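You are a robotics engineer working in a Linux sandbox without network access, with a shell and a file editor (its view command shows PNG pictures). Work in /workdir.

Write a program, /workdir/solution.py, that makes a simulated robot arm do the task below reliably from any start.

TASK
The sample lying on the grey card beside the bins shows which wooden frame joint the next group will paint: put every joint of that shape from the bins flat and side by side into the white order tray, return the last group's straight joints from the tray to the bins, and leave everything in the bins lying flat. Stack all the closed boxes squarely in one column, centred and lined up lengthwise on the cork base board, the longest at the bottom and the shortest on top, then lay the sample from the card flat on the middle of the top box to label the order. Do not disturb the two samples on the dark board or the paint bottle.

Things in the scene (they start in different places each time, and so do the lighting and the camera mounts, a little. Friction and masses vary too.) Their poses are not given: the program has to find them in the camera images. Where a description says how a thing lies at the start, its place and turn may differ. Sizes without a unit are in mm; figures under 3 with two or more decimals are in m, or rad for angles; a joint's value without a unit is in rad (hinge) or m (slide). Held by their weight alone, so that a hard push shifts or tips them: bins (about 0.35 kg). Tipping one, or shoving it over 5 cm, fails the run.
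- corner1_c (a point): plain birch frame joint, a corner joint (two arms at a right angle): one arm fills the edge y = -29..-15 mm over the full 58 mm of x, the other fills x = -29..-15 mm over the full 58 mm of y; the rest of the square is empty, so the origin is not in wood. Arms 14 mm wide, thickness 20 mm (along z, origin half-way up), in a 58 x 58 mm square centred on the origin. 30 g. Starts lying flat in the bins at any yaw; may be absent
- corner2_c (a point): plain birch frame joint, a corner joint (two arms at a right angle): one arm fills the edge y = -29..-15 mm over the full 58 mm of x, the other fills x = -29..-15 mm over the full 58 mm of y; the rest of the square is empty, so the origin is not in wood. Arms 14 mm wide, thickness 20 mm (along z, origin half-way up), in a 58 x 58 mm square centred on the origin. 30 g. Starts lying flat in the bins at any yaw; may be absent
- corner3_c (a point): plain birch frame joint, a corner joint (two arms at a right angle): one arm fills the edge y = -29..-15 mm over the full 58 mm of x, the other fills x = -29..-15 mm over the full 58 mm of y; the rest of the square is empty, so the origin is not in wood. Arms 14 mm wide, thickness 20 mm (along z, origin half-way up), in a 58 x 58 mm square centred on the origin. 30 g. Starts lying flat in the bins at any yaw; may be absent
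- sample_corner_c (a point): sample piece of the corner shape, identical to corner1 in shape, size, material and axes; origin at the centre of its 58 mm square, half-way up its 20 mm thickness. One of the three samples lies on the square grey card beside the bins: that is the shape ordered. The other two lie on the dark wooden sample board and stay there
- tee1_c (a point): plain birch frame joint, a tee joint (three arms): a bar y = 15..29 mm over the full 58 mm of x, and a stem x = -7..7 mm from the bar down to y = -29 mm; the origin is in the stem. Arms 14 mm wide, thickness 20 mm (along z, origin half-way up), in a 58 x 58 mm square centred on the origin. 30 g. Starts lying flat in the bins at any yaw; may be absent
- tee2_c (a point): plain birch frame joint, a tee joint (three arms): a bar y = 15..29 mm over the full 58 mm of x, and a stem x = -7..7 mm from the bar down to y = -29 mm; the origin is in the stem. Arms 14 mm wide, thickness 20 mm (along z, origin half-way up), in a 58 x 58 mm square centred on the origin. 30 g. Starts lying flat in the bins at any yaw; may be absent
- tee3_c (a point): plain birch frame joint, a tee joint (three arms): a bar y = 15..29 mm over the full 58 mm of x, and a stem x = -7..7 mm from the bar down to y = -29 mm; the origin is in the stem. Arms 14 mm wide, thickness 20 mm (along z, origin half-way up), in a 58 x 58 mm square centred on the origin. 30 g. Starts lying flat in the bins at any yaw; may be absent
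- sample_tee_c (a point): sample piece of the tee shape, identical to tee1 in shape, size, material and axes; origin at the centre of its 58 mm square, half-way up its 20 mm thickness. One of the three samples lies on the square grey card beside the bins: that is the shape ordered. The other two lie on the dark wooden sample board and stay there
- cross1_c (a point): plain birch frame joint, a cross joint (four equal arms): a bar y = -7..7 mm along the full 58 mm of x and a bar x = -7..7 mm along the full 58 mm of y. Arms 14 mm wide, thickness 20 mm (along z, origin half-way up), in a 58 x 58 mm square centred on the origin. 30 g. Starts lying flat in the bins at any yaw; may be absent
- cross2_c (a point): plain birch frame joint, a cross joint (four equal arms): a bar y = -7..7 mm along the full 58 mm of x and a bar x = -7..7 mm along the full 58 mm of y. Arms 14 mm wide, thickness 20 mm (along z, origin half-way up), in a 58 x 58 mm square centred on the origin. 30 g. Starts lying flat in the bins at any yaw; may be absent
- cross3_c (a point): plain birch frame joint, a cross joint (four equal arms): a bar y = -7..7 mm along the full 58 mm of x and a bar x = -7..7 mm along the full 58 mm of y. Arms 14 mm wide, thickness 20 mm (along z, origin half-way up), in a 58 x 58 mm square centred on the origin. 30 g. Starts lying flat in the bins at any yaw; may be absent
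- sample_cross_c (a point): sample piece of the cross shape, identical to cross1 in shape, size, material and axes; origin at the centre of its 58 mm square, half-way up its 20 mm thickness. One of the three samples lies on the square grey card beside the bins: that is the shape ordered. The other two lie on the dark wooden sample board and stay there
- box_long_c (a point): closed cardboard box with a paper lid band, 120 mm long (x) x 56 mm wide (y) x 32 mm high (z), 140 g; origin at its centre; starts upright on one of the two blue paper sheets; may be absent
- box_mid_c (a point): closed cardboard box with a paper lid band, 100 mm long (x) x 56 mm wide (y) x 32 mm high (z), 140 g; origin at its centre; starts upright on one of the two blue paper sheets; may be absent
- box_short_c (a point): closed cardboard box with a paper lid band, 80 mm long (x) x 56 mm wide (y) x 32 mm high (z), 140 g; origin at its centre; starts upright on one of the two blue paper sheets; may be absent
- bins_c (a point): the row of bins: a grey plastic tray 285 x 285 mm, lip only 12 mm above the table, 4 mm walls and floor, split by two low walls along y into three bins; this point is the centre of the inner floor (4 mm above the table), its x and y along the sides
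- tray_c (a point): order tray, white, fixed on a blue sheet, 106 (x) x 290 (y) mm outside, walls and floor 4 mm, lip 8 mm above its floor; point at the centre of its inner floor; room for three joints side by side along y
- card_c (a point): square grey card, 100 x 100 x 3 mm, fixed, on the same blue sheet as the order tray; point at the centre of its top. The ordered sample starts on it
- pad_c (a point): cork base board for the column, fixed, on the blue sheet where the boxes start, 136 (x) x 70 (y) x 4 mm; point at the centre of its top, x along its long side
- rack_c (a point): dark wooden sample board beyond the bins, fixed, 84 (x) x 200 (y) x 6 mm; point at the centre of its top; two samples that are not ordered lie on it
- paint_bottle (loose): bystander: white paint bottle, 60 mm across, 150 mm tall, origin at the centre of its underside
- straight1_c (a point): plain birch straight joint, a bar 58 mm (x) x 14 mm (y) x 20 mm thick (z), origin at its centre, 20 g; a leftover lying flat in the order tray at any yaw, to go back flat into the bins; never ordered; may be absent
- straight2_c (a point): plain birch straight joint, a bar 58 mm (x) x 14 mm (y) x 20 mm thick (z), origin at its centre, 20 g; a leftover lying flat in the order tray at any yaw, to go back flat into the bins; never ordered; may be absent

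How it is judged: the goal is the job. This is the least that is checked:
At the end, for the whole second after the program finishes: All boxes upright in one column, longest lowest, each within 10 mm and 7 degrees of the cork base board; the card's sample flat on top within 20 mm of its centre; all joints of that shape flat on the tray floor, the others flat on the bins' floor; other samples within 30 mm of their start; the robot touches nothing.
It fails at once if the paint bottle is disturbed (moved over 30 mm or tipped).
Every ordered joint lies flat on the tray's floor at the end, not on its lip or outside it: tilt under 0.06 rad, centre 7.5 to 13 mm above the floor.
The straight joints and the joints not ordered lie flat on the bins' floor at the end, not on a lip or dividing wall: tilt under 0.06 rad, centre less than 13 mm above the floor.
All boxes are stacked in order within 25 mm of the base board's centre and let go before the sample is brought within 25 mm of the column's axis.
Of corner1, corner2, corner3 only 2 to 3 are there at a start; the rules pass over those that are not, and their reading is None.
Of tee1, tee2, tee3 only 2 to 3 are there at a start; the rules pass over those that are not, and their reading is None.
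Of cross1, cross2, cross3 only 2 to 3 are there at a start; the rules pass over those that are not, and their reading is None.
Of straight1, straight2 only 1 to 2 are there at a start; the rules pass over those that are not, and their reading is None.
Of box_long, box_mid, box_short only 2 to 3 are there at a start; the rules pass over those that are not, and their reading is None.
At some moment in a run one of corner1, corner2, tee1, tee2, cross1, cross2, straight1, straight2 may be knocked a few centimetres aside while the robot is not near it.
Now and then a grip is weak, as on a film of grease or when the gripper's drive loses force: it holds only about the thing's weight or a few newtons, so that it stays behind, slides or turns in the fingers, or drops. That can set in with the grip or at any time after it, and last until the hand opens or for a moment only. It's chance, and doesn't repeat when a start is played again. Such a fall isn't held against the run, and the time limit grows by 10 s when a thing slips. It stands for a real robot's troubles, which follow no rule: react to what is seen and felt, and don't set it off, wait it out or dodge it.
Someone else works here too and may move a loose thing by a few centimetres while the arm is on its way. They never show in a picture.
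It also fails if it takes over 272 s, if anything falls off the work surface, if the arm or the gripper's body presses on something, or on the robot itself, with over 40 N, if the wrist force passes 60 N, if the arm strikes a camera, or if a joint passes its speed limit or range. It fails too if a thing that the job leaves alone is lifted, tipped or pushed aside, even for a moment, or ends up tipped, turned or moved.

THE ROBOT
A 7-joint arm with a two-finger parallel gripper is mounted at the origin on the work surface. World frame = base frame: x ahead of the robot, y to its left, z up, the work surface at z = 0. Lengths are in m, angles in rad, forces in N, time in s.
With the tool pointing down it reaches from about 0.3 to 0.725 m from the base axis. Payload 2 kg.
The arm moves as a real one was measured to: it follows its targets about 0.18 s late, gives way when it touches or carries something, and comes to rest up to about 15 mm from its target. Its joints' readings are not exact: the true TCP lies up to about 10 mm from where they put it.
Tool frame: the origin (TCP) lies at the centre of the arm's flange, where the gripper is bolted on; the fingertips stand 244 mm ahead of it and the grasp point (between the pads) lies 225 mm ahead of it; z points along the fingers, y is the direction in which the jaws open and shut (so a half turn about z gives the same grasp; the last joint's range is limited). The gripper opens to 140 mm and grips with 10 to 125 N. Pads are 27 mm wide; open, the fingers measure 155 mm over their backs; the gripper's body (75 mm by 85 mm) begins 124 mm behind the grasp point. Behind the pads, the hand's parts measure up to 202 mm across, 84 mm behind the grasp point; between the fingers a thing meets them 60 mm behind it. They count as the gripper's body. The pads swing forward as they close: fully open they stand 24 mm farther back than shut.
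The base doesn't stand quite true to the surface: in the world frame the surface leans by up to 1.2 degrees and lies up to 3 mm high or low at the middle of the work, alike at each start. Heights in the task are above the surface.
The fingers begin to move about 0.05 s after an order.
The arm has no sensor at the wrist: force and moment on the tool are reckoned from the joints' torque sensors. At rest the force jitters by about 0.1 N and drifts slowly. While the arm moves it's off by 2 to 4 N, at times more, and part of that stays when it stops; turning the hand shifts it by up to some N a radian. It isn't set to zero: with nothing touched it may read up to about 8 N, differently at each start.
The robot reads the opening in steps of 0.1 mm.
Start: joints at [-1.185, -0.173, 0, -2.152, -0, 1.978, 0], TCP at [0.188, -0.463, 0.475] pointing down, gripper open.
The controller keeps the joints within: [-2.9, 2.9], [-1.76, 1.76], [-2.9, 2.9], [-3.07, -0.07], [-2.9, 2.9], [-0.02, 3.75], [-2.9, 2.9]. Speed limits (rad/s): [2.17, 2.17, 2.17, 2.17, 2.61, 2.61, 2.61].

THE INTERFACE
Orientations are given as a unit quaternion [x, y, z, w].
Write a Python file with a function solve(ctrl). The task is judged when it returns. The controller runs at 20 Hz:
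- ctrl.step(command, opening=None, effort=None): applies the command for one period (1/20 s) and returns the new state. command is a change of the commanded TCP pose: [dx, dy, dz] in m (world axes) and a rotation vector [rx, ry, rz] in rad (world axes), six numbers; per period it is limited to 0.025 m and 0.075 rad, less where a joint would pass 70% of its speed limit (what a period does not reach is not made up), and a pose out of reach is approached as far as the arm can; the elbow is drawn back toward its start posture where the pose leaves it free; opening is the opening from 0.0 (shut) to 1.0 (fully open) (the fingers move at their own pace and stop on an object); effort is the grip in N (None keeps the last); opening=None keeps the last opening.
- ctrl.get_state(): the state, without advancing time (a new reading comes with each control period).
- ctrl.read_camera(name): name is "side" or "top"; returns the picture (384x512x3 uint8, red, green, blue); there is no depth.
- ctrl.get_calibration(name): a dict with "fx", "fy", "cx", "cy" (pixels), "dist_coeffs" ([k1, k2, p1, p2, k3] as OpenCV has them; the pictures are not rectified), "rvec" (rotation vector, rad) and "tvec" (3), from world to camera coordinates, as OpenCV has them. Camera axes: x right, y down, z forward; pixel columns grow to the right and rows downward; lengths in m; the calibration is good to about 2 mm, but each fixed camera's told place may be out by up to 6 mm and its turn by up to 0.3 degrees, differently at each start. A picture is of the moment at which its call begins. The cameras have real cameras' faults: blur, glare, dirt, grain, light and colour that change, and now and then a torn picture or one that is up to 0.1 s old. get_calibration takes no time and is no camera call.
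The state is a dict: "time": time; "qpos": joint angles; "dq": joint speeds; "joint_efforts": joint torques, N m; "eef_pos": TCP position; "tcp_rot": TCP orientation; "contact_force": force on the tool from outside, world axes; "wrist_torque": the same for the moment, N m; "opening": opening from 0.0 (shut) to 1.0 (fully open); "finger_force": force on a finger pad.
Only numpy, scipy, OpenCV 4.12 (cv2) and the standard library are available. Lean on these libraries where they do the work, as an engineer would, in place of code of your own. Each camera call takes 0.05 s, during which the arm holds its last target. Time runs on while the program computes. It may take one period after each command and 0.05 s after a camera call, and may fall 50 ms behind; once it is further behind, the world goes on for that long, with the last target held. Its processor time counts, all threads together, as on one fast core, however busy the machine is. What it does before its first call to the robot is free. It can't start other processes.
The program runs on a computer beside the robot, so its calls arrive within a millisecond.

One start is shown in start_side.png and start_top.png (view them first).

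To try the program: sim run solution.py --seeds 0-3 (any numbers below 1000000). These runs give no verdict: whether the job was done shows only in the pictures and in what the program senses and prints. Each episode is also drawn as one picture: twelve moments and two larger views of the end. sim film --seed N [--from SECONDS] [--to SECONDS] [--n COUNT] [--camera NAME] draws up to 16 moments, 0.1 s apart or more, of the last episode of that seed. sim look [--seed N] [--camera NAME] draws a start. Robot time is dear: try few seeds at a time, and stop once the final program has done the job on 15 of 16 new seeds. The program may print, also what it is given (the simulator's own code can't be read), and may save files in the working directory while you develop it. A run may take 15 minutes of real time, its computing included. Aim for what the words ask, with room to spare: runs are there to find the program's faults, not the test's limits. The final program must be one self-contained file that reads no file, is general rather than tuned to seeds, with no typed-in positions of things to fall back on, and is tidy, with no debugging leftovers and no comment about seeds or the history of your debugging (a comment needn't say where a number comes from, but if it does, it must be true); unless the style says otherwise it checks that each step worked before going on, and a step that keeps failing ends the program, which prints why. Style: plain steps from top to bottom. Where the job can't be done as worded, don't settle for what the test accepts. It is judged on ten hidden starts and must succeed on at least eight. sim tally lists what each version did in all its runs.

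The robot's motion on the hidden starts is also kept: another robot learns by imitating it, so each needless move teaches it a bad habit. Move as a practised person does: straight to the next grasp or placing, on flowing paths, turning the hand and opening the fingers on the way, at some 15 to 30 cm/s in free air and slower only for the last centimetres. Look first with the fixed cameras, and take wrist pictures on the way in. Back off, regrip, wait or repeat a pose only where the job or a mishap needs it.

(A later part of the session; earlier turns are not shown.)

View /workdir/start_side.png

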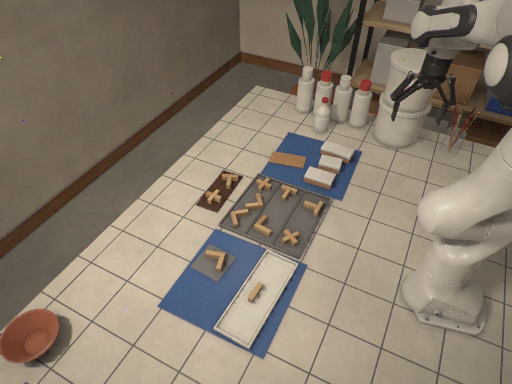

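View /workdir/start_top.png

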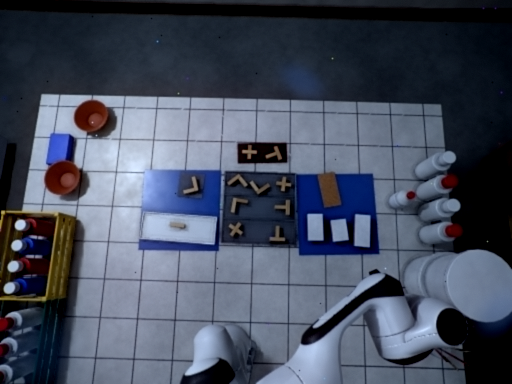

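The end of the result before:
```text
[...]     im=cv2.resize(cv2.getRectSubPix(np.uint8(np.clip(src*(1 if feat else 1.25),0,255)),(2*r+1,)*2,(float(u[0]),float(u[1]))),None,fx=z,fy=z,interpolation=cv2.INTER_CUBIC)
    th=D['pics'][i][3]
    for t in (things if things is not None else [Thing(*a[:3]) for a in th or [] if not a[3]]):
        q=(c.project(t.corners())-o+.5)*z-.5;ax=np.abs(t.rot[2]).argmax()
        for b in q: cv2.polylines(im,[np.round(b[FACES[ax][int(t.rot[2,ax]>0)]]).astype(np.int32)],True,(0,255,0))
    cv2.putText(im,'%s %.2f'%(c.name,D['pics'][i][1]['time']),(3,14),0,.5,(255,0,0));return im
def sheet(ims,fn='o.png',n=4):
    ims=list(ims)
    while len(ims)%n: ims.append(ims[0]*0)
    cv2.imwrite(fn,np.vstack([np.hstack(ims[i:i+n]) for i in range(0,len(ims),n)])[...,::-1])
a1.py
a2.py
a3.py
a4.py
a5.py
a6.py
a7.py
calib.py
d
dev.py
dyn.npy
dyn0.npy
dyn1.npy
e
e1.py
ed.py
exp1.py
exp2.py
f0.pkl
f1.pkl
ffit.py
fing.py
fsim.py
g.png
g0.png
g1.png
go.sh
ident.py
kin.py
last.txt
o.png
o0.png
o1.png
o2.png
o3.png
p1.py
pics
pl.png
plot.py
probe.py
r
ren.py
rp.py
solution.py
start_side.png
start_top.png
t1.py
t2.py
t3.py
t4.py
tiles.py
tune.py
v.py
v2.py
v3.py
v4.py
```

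```bash
cd /workdir && sed -n '1095,1175p' solution.py; ls -la r d | head -90; cat a7.py t4.py ren.py; sim tally
```

```text
def bin_spots(scene, thing):
    """Along the middle of a bin, well clear of the other joints."""
    turns = (1, 3, 0, 2) if thing.kind == "straight" else range(4)
    spots = spots_on(scene.bins, thing, MM * np.array([-93, 0, 93]), np.linspace(-0.096, 0.096, 17), turns)
    spots[:, 4] = crowding(scene, thing, spots, 20 * MM)
    return spots


def column_spots(scene, thing):
    """Centred on the cork board, on top of the boxes that belong under the thing."""
    below = scene.boxes[:scene.boxes.index(thing)] if thing in scene.boxes else scene.boxes
    spots = spots_on(scene.cork, thing, [0], [0], (0, 2) if thing in scene.boxes else range(4))
    spots[:, 2] += BOX_HEIGHT * len(below)
    return spots


def card_spots(scene, sample):
    """Back where the sample came from."""
    return np.array([np.r_[scene.card_centre, quarter * np.pi / 2, 0] for quarter in range(4)])


def sheet_spots(scene, box):
    """Out of the way on the blue sheet."""
    spots = spots_on(scene.box_sheet, box, *[np.linspace(-0.1, 0.1, 7)] * 2, range(4))
    near_cork = tightness(clearance(spread_out(spots, outline((tuple(box.blocks[0, :4]),), 0.02)), [scene.cork]), 0.025)
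    out_of_reach = 50 * (np.abs(np.linalg.norm(spots[:, :2], axis=1) - 0.53) > 0.17)
    spots[:, 4] = crowding(scene, box, spots, 0.025) + near_cork + out_of_reach
    return spots


def choose_spot(scene, thing, grasp, spots):
    """The hand pose at which to let go, and the thing's pose there."""
    spots = spots[np.argsort(spots[:, 4], kind="stable")]
    spots = spots[spots[:, 4] < spots[0, 4] + 12]
    yaw, tilt = hand_angles(grasp.held_rot.T)
    offset = -grasp.held_pos @ grasp.held_rot
    tips = spread_out(spots, offset[None])[:, 0] + [0, 0, offset[2]]
    yaws, twist = wrist_yaws(spots[:, 3] + yaw, tips)
    poses = np.c_[tips, yaws, np.full(len(tips), tilt)]
    lowest = tips[0, 2] - pad_retreat(grasp.width) - PAD_HALF * abs(np.sin(tilt))
    obstacles = [o for o in scene.others(thing) + [scene.bins, scene.tray] if o.top > lowest - MM]
    free = clearance(spread_out(poses, finger_marks(grasp.width, grasp.width + 2 * LET_GO)), obstacles)
    lead = scene.arm.lead
    cost = spots[:, 4] + tightness(free, 7 * MM) + twist + np.abs(yaws - lead[3]) + 10 * np.linalg.norm(tips - lead[:3], axis=1)
    best = cost.argmin()
    return poses[best], thing.at(spots[best, :3], turn(spots[best, 3]))


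def route_to(scene, goal, hang=0.0):
    """Up, over everything on the way, and straight down to the goal.  `hang`: how far a held thing reaches below the tips."""
    start = scene.arm.lead
    descent = [(goal + [0, 0, 0.022, 0, 0], SINK_SPEED), (goal, TOUCH_SPEED)]
    if np.abs(goal - start)[:2].max() < 2.5 * MM and np.abs(goal - start)[3:].max() < 0.05 and start[2] > goal[2] + 5 * MM:
        return descent if start[2] > goal[2] + 0.022 else descent[1:]
    share = np.linspace(0, 1, 25)
    line = start + share[:, None] * (goal - start)
    span = 0.055 if scene.held is None else 0.025 + np.abs(scene.held.blocks).max()
    heights = np.full(len(line), 0.024)
    for other in scene.others(None):
        heights = np.where(other.distance(line[:, :3]) < span, np.maximum(heights, other.top), heights)
    heights += hang + HEADROOM
    heights[0] = max(heights[0], start[2], scene.arm.pos[2])
    heights[-1] = max(heights[-1] + 0.012, goal[2] + 0.045)
    line[:, 2] = heights
    route, i = [(line[0], RISE_SPEED)], 0
    while i < len(line) - 1:
        slopes = (heights[i + 1:] - heights[i]) / (share[i + 1:] - share[i])
        i += len(slopes) - np.argmax(slopes[::-1] > slopes.max() - 1e-9)
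        route.append((line[i], TRAVEL_SPEED))
    return route + descent


# ---------------------------------------------------------------- handling one thing

def lies_in(container, thing):
    """Flat on the container's floor, within its walls."""
    return container.room(thing.rim()) > -3 * MM and thing.tilt < 0.1 and thing.pos[2] < container.pos[2] + 13 * MM


def travel(scene, wanted, upset, gap=None):
    """Follow the route, looking on the way, and bring the fingers to `gap` once they are up.
d:
total 248984
drwxr-xr-x 2 agent agent    4096 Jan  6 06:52 .
drwxr-xr-x 6 agent agent    4096 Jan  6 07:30 ..
-rw-r--r-- 1 agent agent 7079775 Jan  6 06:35 p0.pkl
-rw-r--r-- 1 agent agent 7079775 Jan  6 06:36 p1.pkl
-rw-r--r-- 1 agent agent 7079775 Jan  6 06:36 p10.pkl
-rw-r--r-- 1 agent agent 7079775 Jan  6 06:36 p11.pkl
-rw-r--r-- 1 agent agent 7079775 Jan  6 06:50 p12.pkl
-rw-r--r-- 1 agent agent 7079775 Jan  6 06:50 p13.pkl
-rw-r--r-- 1 agent agent 7079775 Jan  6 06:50 p14.pkl
-rw-r--r-- 1 agent agent 7079775 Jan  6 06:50 p15.pkl
-rw-r--r-- 1 agent agent 7079775 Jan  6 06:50 p16.pkl
-rw-r--r-- 1 agent agent 7079775 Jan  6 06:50 p17.pkl
-rw-r--r-- 1 agent agent 7079775 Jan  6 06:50 p18.pkl
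-rw-r--r-- 1 agent agent 7079775 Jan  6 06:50 p19.pkl
-rw-r--r-- 1 agent agent 7079775 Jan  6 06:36 p2.pkl
-rw-r--r-- 1 agent agent 7079775 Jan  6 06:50 p20.pkl
-rw-r--r-- 1 agent agent 7079775 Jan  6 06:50 p21.pkl
-rw-r--r-- 1 agent agent 7079775 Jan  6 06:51 p22.pkl
-rw-r--r-- 1 agent agent 7079775 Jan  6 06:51 p23.pkl
-rw-r--r-- 1 agent agent 7079775 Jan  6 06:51 p24.pkl
-rw-r--r-- 1 agent agent 7079775 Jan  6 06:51 p25.pkl
-rw-r--r-- 1 agent agent 7079775 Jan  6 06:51 p26.pkl
-rw-r--r-- 1 agent agent 7079775 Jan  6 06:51 p27.pkl
-rw-r--r-- 1 agent agent 7079775 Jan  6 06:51 p28.pkl
-rw-r--r-- 1 agent agent 7079775 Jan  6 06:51 p29.pkl
-rw-r--r-- 1 agent agent 7079775 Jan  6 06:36 p3.pkl
-rw-r--r-- 1 agent agent 7079775 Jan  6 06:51 p30.pkl
-rw-r--r-- 1 agent agent 7079775 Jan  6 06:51 p31.pkl
-rw-r--r-- 1 agent agent 7079775 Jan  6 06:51 p32.pkl
-rw-r--r-- 1 agent agent 7079775 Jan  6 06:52 p33.pkl
-rw-r--r-- 1 agent agent 7079775 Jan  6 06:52 p34.pkl
-rw-r--r-- 1 agent agent 7079775 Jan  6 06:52 p35.pkl
-rw-r--r-- 1 agent agent 7079775 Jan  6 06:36 p4.pkl
-rw-r--r-- 1 agent agent 7079775 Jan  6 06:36 p5.pkl
-rw-r--r-- 1 agent agent 7079775 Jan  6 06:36 p6.pkl
-rw-r--r-- 1 agent agent 7079775 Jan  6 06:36 p7.pkl
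-rw-r--r-- 1 agent agent 7079775 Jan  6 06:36 p8.pkl
-rw-r--r-- 1 agent agent 7079775 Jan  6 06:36 p9.pkl

r:
total 251940
drwxr-xr-x 2 agent agent     4096 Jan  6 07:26 .
drwxr-xr-x 6 agent agent     4096 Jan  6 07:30 ..
-rw-r--r-- 1 agent agent 28570555 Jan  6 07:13 82751.pkl
-rw-r--r-- 1 agent agent     2670 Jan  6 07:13 82751.txt
-rw-r--r-- 1 agent agent 26101410 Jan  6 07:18 s2.pkl
-rw-r--r-- 1 agent agent     2080 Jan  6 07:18 s2.txt
-rw-r--r-- 1 agent agent 44726433 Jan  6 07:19 s3.pkl
-rw-r--r-- 1 agent agent     3239 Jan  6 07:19 s3.txt
-rw-r--r-- 1 agent agent 43447590 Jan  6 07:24 s4.pkl
-rw-r--r-- 1 agent agent     8483 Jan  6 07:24 s4.txt
-rw-r--r-- 1 agent agent 36394071 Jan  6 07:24 s6.pkl
-rw-r--r-- 1 agent agent     3166 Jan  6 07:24 s6.txt
-rw-r--r-- 1 agent agent 28704557 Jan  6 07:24 s7.pkl
-rw-r--r-- 1 agent agent     2849 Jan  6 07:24 s7.txt
-rw-r--r-- 1 agent agent 24341744 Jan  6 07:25 s8.pkl
-rw-r--r-- 1 agent agent     2165 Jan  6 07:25 s8.txt
-rw-r--r-- 1 agent agent 25633669 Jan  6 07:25 s9.pkl
-rw-r--r-- 1 agent agent     2506 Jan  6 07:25 s9.txt
from rp import *
from multiprocessing import Pool
def run(arg):
    k,c,sg,tb=arg;D=load(k);fixed=[t for t in D['T'] if t.kind in('flat','cork')];cork=fixed[-1];N=len(D['pics']);out=[];rng=np.random.default_rng(0)
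    D['cam']['side'].blur=np.hypot(.6,sg);D['cam']['top'].blur=tb
    first={tuple(np.round(a[1],5)) for p in D['pics'] if p[3] for a in p[3]}
    init=[p[3] for p in D['pics'] if p[3]][0]
    for i,(n,st,im,th) in enumerate(D['pics']):
        if not th: continue
        v=view(D,i)
        if n=='side':
            u,w=v.camera.table_pixels.T;tb_=v.rgb[w,u];white=np.median(tb_[tb_.sum(1)>=np.median(tb_.sum(1))],0)
            x=(cv2.GaussianBlur(v.rgb,(0,0),sg) if sg else v.rgb)/white;v.wood=v.carton=(x[...,0]-x[...,2])/(x[...,0]+x[...,2]+c)*(1.3+c)/1.45
        T=[Thing(*a[:3]) for a in th]
        for j,t in enumerate(T):
            on=t.kind in BOXES and np.linalg.norm((t.pos-cork.pos)[:2])<.02
            if th[j][3] or not(on or np.allclose(t.pos,D['T'][j].pos) and np.allclose(t.pos,init[j][1]) and rng.random()<.25): continue
            if on: t=t.at(np.r_[cork.pos[:2],t.pos[2]],cork.rot)
            o=fixed+[a for l,a in enumerate(T) if l!=j and not th[l][3]];p=Patch(v,t,o)
            if p.seen>.55:
                m0=p.match(t);f,m=refine([v],t,o,2)
                if m: out.append([on,n=='side',displacement(f,t)*1e3,m0,m[n],(1-m0)/(1-m[n]),k=='s4'])
    return out
if __name__=='__main__':
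  ks=['s2','s3','s4','s6','s7','s8','s9','82751']
  for c,sg,tb in((.15,0,1),(.15,.7,.8),(.6,.5,.6),(.6,.8,.6),(2,.6,.5)):
    with Pool(4) as p: o=np.array(sum(p.map(run,[(k,c,sg,tb) for k in ks]),[]),float)
    print('c',c,'blur',sg,'top',tb)
    for name,m in(('joint side',(o[:,0]==0)&(o[:,1]==1)&(o[:,6]==0)),('joint side s4',(o[:,0]==0)&(o[:,1]==1)&(o[:,6]==1)),('joint top',(o[:,0]==0)&(o[:,1]==0)),('stack side',(o[:,0]==1)&(o[:,1]==1)),('stack top',(o[:,0]==1)&(o[:,1]==0))):
        a=o[m];print('  %-14s'%name,len(a),'err',np.percentile(a[:,2],[50,90,100]).round(1),'m0',np.percentile(a[:,3],[0,10,50]).round(2),'m1',np.percentile(a[:,4],[0,10,50]).round(2),'ratio',np.percentile(a[:,5],[50,90,100]).round(2))
from t1 import *
import tiles
D={};F=[]
for k in range(36):
    views,cal,ims=load(k);register(views)
    bs,ts,cork,bins,tray,joints,samples,boxes=find_things(views)
    al=[bs,ts,cork,bins,tray]+joints+samples+boxes
    for t in al[2:]:
        o=[a for a in al if a is not t and not(t.kind in LANES and a.kind in LANES)]
        try:(a,ma),(b,mb)=[refine([v],t,o) for v in views]
        except Exception as e: print(k,t.kind,e);continue
        if not ma or not mb: continue
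        key=t.kind if t not in samples else 'sample'
        D.setdefault(key,[]).append([*(a.pos-b.pos)[:2]*1e3,np.degrees(wrap(a.yaw-b.yaw)),ma['side'],mb['top'],k])
    # error of the registered frame against the tile grid
    c=tiles.register(np.median(ims['side'],0),cal['side']);cam=views[0].camera
    F.append(np.concatenate([(cam.locate(tiles.proj(c,[p])[0],0)-p)[:2]*1e3 for p in np.array([[.5,-.4,0],[.5,0,0],[.5,.4,0]])]))
for k,v in D.items():
    v=np.array(v);print(k,len(v),'mean',v[:,:5].mean(0),'sd',v[:,:3].std(0),'max',abs(v[:,:3]).max(0),v[abs(v[:,:3]).argmax(0),5],'minmatch',v[:,3:5].min(0))
F=np.array(F);print(F.mean(0),F.std(0),abs(F).max(0),(F[:,:2]-F[:,4:]).std(0))
import re,os
for b in re.split(r'(?m)^seed ',open('last.txt').read()):
    m=re.match(r'(\d+): .*?key (\d+)',b,re.S)
    for e in('pkl','txt'):
        if m and os.path.exists(f'r/{m[2]}.{e}'): os.replace(f'r/{m[2]}.{e}',f'r/s{m[1]}.{e}')
version 1, probe.py: 2 runs, on seeds 0-1; peak wrist force 0 N, highest fall 0 mm, largest shift of a thing to be left alone 0 mm
version 2, probe.py: 36 runs, on seeds 0-35; peak wrist force 0 N, highest fall 0 mm, largest shift of a thing to be left alone 0 mm
version 3, exp1.py: 2 runs, on seeds 0,2; peak wrist force 14 N, highest fall 0 mm, largest shift of a thing to be left alone 0 mm
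version 4, dev.py: 1 runs, on seeds 1; peak wrist force 18 N, highest fall 0 mm, largest shift of a thing to be left alone 0 mm
version 5, dev.py: 8 runs, on seeds 2-9; peak wrist force 21 N, highest fall 0 mm, largest shift of a thing to be left alone 0 mm
version 6, exp2.py: 1 runs, on seeds 0; peak wrist force 7 N, highest fall 0 mm, largest shift of a thing to be left alone 0 mm
The program as it stands hasn't run.
```

View /workdir/start_side.png

```bash
cd /workdir && cat r/s6.txt r/s7.txt; cat t1.py; cat probe.py; ls pics; nproc
```

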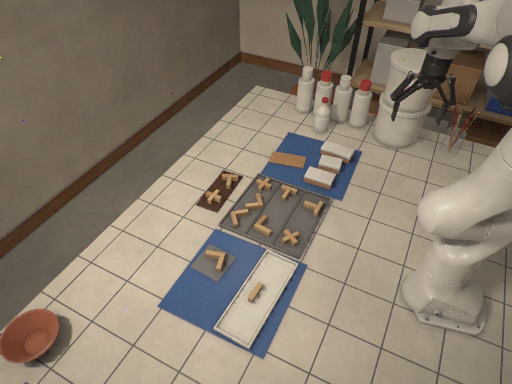

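```text
  1.18 PRINT ordered: cross
  1.18 pick straight [ 416.4 -301.1   17. ] tilt 0.00
  4.08   got w 12.4 gap 34.0 cost 1.9 err [-1.1  1.1 -1.1] yaw 0.20 yawerr 0.2 off [-0.1 -0.5] 2 
  6.28   open at err [-1.6  0.7  0.3] [-0.  -0.2  0. ] z 7.0 
  6.58 pick cross [ 509.8 -143.1   14. ] tilt 0.00
  7.47   track straight [ 421.7 -147.6   14. ] d [ 2.4 -0.8  0. ] dyaw -2.2 miss 0 first ['side'] {'side': 0.96, 'top': 0.9}
  8.97   got w 56.1 gap 67.0 cost 6.7 err [ 1.4 -0.2  0.6] yaw -0.77 yawerr 0.1 off [ 0.  -0.1] 4 
 11.32   open at err [-0.1  0.6 -0. ] [ 0.  -0.1 -0. ] z 13.6 
 11.62 pick cross [520.4  35.1  14. ] tilt 0.00
 13.03   track cross [ 422.9 -264.8   17. ] d [2.4 1.2 0. ] dyaw -0.2 miss 0 first ['side'] {'side': 0.93, 'top': 0.9}
 14.53   got w 56.2 gap 67.0 cost 4.5 err [1.2 0.3 0.8] yaw 0.42 yawerr -0.0 off [-0.2  0.6] 6 
 17.73   open at err [-0.9  0.7 -3.9] [0.1 0.1 0.1] z 17.8 
 18.02 pick long box [463.1 313.6  19. ] tilt 0.00
 20.43   track corner [610.9 -89.9  14. ] d [11.6 55.7 -0. ] dyaw -0.9 miss 0  ['side', 'top'] {'side': 0.81, 'top': 0.75}
 20.48   track cross [ 421.  -350.3   17. ] d [0.5 0.8 0. ] dyaw 0.8 miss 0 first ['side', 'top'] {'side': 0.9, 'top': 0.89}
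 22.57   got w 54.6 gap 84.0 cost 0.4 err [ 0.4  0.2 -0.1] yaw -0.03 yawerr 0.1 off [0.3 1.4] 10 
 24.88   open at err [0.1 0.6 0.5] [ 0.1  0.  -0. ] z 14.1 
 25.18 pick mid box [427.8 216.1  19. ] tilt 0.00
 26.88   track long box [619.2 279.6  23. ] d [-0.4  0.2  0. ] dyaw 0.1 miss 0 first ['side'] {'side': 0.89, 'top': 0.9}
 27.93   got w 54.6 gap 84.0 cost 0.7 err [1.4 0.7 0.4] yaw 0.14 yawerr -0.1 off [0.3 1. ] 12 
 28.52 PRINT the mid box slipped out of the fingers
 28.52 recover mid box [427.8 216.1  19. ] tilt 0.00 {'side': np.float64(0.8468147256814323), 'top': 0.9}
 29.65   recovered mid box [425.6 215.8  19. ] tilt 0.00 {'side': np.float64(0.858981162689628), 'top': 0.9}
 29.65 pick mid box [425.6 215.8  19. ] tilt 0.00
 31.65   got w 54.6 gap 84.0 cost 0.5 err [0.  0.9 0. ] yaw 0.14 yawerr 0.3 off [0.6 1.1] 13 
 33.95   open at err [0.2 0.3 0.2] [ 0.1 -0.  -0. ] z 46.6 
 34.25 pick short box [450.1 407.8  19. ] tilt 0.00
 36.35   track mid box [605.9 281.7  55. ] d [-13.7   2.2  -0. ] dyaw -177.4 miss 0 first ['side', 'top'] {'side': 0.84, 'top': 0.75}
 36.75 pick mid box [605.9 281.7  55. ] tilt 0.00
 38.50   track mid box [619.3 278.8  55. ] d [13.4 -2.9  0. ] dyaw -2.5 miss 0  ['side'] {'side': 0.94, 'top': 0.75}
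 38.70 pick short box [450.1 407.8  19. ] tilt 0.00
 41.50   got w 54.6 gap 84.0 cost 0.5 err [0.5 0.5 0.9] yaw -0.03 yawerr 0.1 off [0.8 1.5] 13 
 43.90   open at err [-0.1  1.3  0.2] [ 0.  -0.1 -0.2] z 79.4 
 44.20 pick cross [ 575.4 -389.8   16. ] tilt 0.00
 45.00   track short box [620.  278.3  87. ] d [ 0.4 -1.1  0. ] dyaw 0.2 miss 0 first ['side'] {'side': 0.92, 'top': 0.9}
 48.70   got w 56.1 gap 78.0 cost 0.4 err [-0.2  0.3  1.2] yaw -0.06 yawerr 0.0 off [0.5 0.1] 17 
 52.90   open at err [ 0.4 -1.  -0.2] [-0.1  0.   0. ] z 110.1 
 54.40   track cross [617.3 281.1 113. ] d [-2.3  1.6  0. ] dyaw 0.9 miss 0 first ['side', 'top'] {'side': 0.89, 'top': 0.9}
 54.45 PRINT done: everything is in its place
  1.17 PRINT ordered: cross
  1.17 pick cross [ 521.3 -167.7   14. ] tilt 0.00
  4.47   got w 56.2 gap 72.0 cost 4.6 err [ 1.3  0.4 -0.2] yaw -0.57 yawerr 0.2 off [-0.6 -1.6] 3 
  7.72   open at err [-0.1 -0.7  0.4] [ 0.1 -0.1  0. ] z 12.5 
  8.02 pick straight [434.3 155.7  17. ] tilt 0.00
  9.22   track cross [429.6 240.1  17. ] d [0.3 1.  0. ] dyaw -1.1 miss 0 first ['side'] {'side': 0.89, 'top': 0.9}
 10.87   got w 12.3 gap 34.0 cost 2.4 err [ 0.8  0.3 -0.2] yaw 1.08 yawerr -0.2 off [-2.1 -1.3] 5 
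 13.57   open at err [ 0.2 -0.5  0.1] [-0.  -0.1 -0.1] z 8.1 
 13.87 pick cross [612.4 -80.6  14. ] tilt 0.00
 15.27   track straight [429.9 -50.2  14. ] d [-0.2  1.3  0. ] dyaw 1.0 miss 0 first ['side'] {'side': 0.95, 'top': 0.89}
 16.12   got w 12.0 gap 23.0 cost 20.6 err [-0.1 -0.4  0.3] yaw -0.56 yawerr 0.0 off [-1.2 -1.6] 6 
 18.87   open at err [-0.3  0.1  0.3] [-0.  -0.1  0. ] z 17.4 
 19.17 pick straight [412.5 326.8  17. ] tilt 0.00
 21.02   track cross [431.9 155.   17. ] d [2.6 0.9 0. ] dyaw -3.7 miss 0 first ['side', 'top'] {'side': 0.9, 'top': 0.91}
 21.82   got w 12.3 gap 28.0 cost 3.5 err [0.5 0.3 0.6] yaw -1.03 yawerr 0.0 off [-2.4 -0.6] 7 
 25.17   open at err [ 0.6  0.3 -0.5] [0.1 0.  0.1] z 9.0 
 25.47 pick cross [611.9   9.2  14. ] tilt 0.00
 26.52   track straight [616.8 -54.4  14. ] d [0.7 1.8 0. ] dyaw 0.4 miss 0 first ['side'] {'side': 0.97, 'top': 0.9}
 27.37   got w 56.1 gap 67.0 cost 5.8 err [ 0.5 -0.1  1.3] yaw -0.23 yawerr 0.3 off [-1.4 -1.2] 7 
 30.42   open at err [ 0.3 -1.4 -0.1] [-0.1  0.  -0.1] z 14.2 
 30.72 pick mid box [ 427.5 -281.6   19. ] tilt 0.00
 31.52   track cross [430.4 325.2  17. ] d [1.1 1.1 0. ] dyaw 2.2 miss 0 first ['side'] {'side': 0.89, 'top': 0.9}
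 33.32   track tee [520.5   3.3  14. ] d [-5.1 -5.4  0. ] dyaw -1.5 miss 0  ['side'] {'side': 0.94, 'top': 0.93}
 35.02   got w 54.6 gap 84.0 cost 0.4 err [ 0.4 -0.3  0.7] yaw -0.07 yawerr -0.1 off [-0.4 -1.1] 10 
 37.47   open at err [ 1.   0.  -0.1] [ 0.1 -0.2  0.1] z 14.9 
 37.77 pick short box [ 430.2 -372.4   19. ] tilt 0.00
 38.67   track mid box [ 604.4 -376.6   23. ] d [1.4 3.6 0. ] dyaw 0.5 miss 0 first ['side'] {'side': 0.91, 'top': 0.9}
 40.37   got w 54.6 gap 84.0 cost 0.4 err [ 1.1 -1.4  1. ] yaw -0.08 yawerr -0.3 off [ 0.1 -1. ] 12 
 42.57   open at err [-1.9 -2.1  0.1] [-0.2  0.1  0. ] z 47.7 
 42.87 pick cross [573.6 257.4  16. ] tilt 0.00
 43.67   track short box [ 606.1 -376.1   55. ] d [3.  4.1 0. ] dyaw 1.6 miss 0 first ['side'] {'side': 0.87, 'top': 0.9}
 47.22   got w 56.1 gap 78.0 cost 1.4 err [ 0.6 -0.8  1.1] yaw 0.64 yawerr 0.0 off [-2.5 -0.2] 14 
 51.27   open at err [ 0.2  0.4 -0.4] [ 0.1 -0.1  0.1] z 78.3 
 52.77   track cross [ 602.3 -376.7   81. ] d [-0.8  3.5  0. ] dyaw 1.1 miss 0 first ['side', 'top'] {'side': 0.85, 'top': 0.9}
 53.07 PRINT done: everything is in its place
import pickle,time,sys,numpy as np,cv2
from p1 import *
from scipy.spatial.transform import Rotation as R
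np.set_printoptions(precision=2,suppress=True,linewidth=200)
def load(k):
    cal,ims,s=pickle.load(open(f'd/p{k}.pkl','rb'))
    fr=link_frames(s['qpos']);views=[]
    for n in('side','top'):
        c=Camera(n,cal[n]);views.append(View(c,np.median(ims[n][:3],0),arm_shadow(c,fr,.14,False)))
    return views,cal,ims
def overlay(views,things,res=.0016,zs=.02,mask=False):
    g=Grid((.52,0),(.23,.58),res);out=[]
    for v in views:
        im=np.clip(v.camera.rectify(v.rgb*((.6+.4*v.free[...,None]) if mask else 1),g,zs),0,255).astype(np.uint8).copy()
        for t in things:
            c=g.pixel(v.camera.onto_plane(t.corners(),zs))
            ax=np.abs(t.rot[2]).argmax()
            for b in c: cv2.polylines(im,[np.round(b[FACES[ax][int(t.rot[2,ax]>0)]]*16).astype(np.int32)],True,(0,255,0) if t.kind!='flat' else (255,0,0),1,8,4)
        out.append(im.transpose(1,0,2)[::-1,::-1])
    return np.hstack(out)
if __name__=='__main__':
  rows=[]
  for k in range(int(sys.argv[1]),int(sys.argv[2])):
    views,cal,ims=load(k);t0=time.process_time()
    try:
        e=register(views);t1=time.process_time()
        bs,ts,cork,bins,tray,joints,samples,boxes=find_things(views);t2=time.process_time()
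    except Failure as f: print(k,f);continue
    print(k,len(e),(e<1.5).sum(),'t %.2f %.2f'%(t1-t0,t2-t1),' '.join('%s%d:%.1f/%s'%(t.kind[:3],t.n,t.score,'/'.join('%d'%(100*m) for m in t.match.values())) for t in joints+samples+boxes))
    rows.append(overlay(views,[bs,ts,cork,bins,tray]+joints+samples+boxes,res=.0024))
  if len(rows)%2: rows.append(rows[0]*0)
  cv2.imwrite('o.png',np.vstack([np.hstack(rows[i:i+2]) for i in range(0,len(rows),2)])[...,::-1])
import numpy as np, cv2, pickle, time, os
def solve(ctrl):
    s=ctrl.get_state()
    cal={n:ctrl.get_calibration(n) for n in('side','top')}
    ims={n:[] for n in cal}
    for i in range(6):
        for n in cal: ims[n].append(ctrl.read_camera(n))
    k=len([f for f in os.listdir('d') if f.startswith('p')])
    pickle.dump((cal,ims,s),open('d/p%d.pkl'%k,'wb'))
film_15_0.png
film_16_2.png
film_41_1.png
film_43_2.png
film_43_3.png
film_44_0.png
film_50_4.png
film_50_5.png
film_50_6.png
film_50_7.png
film_50_8.png
film_50_9.png
look_1.png
part_0_0.png
part_1_5.png
part_2_5.png
4
```

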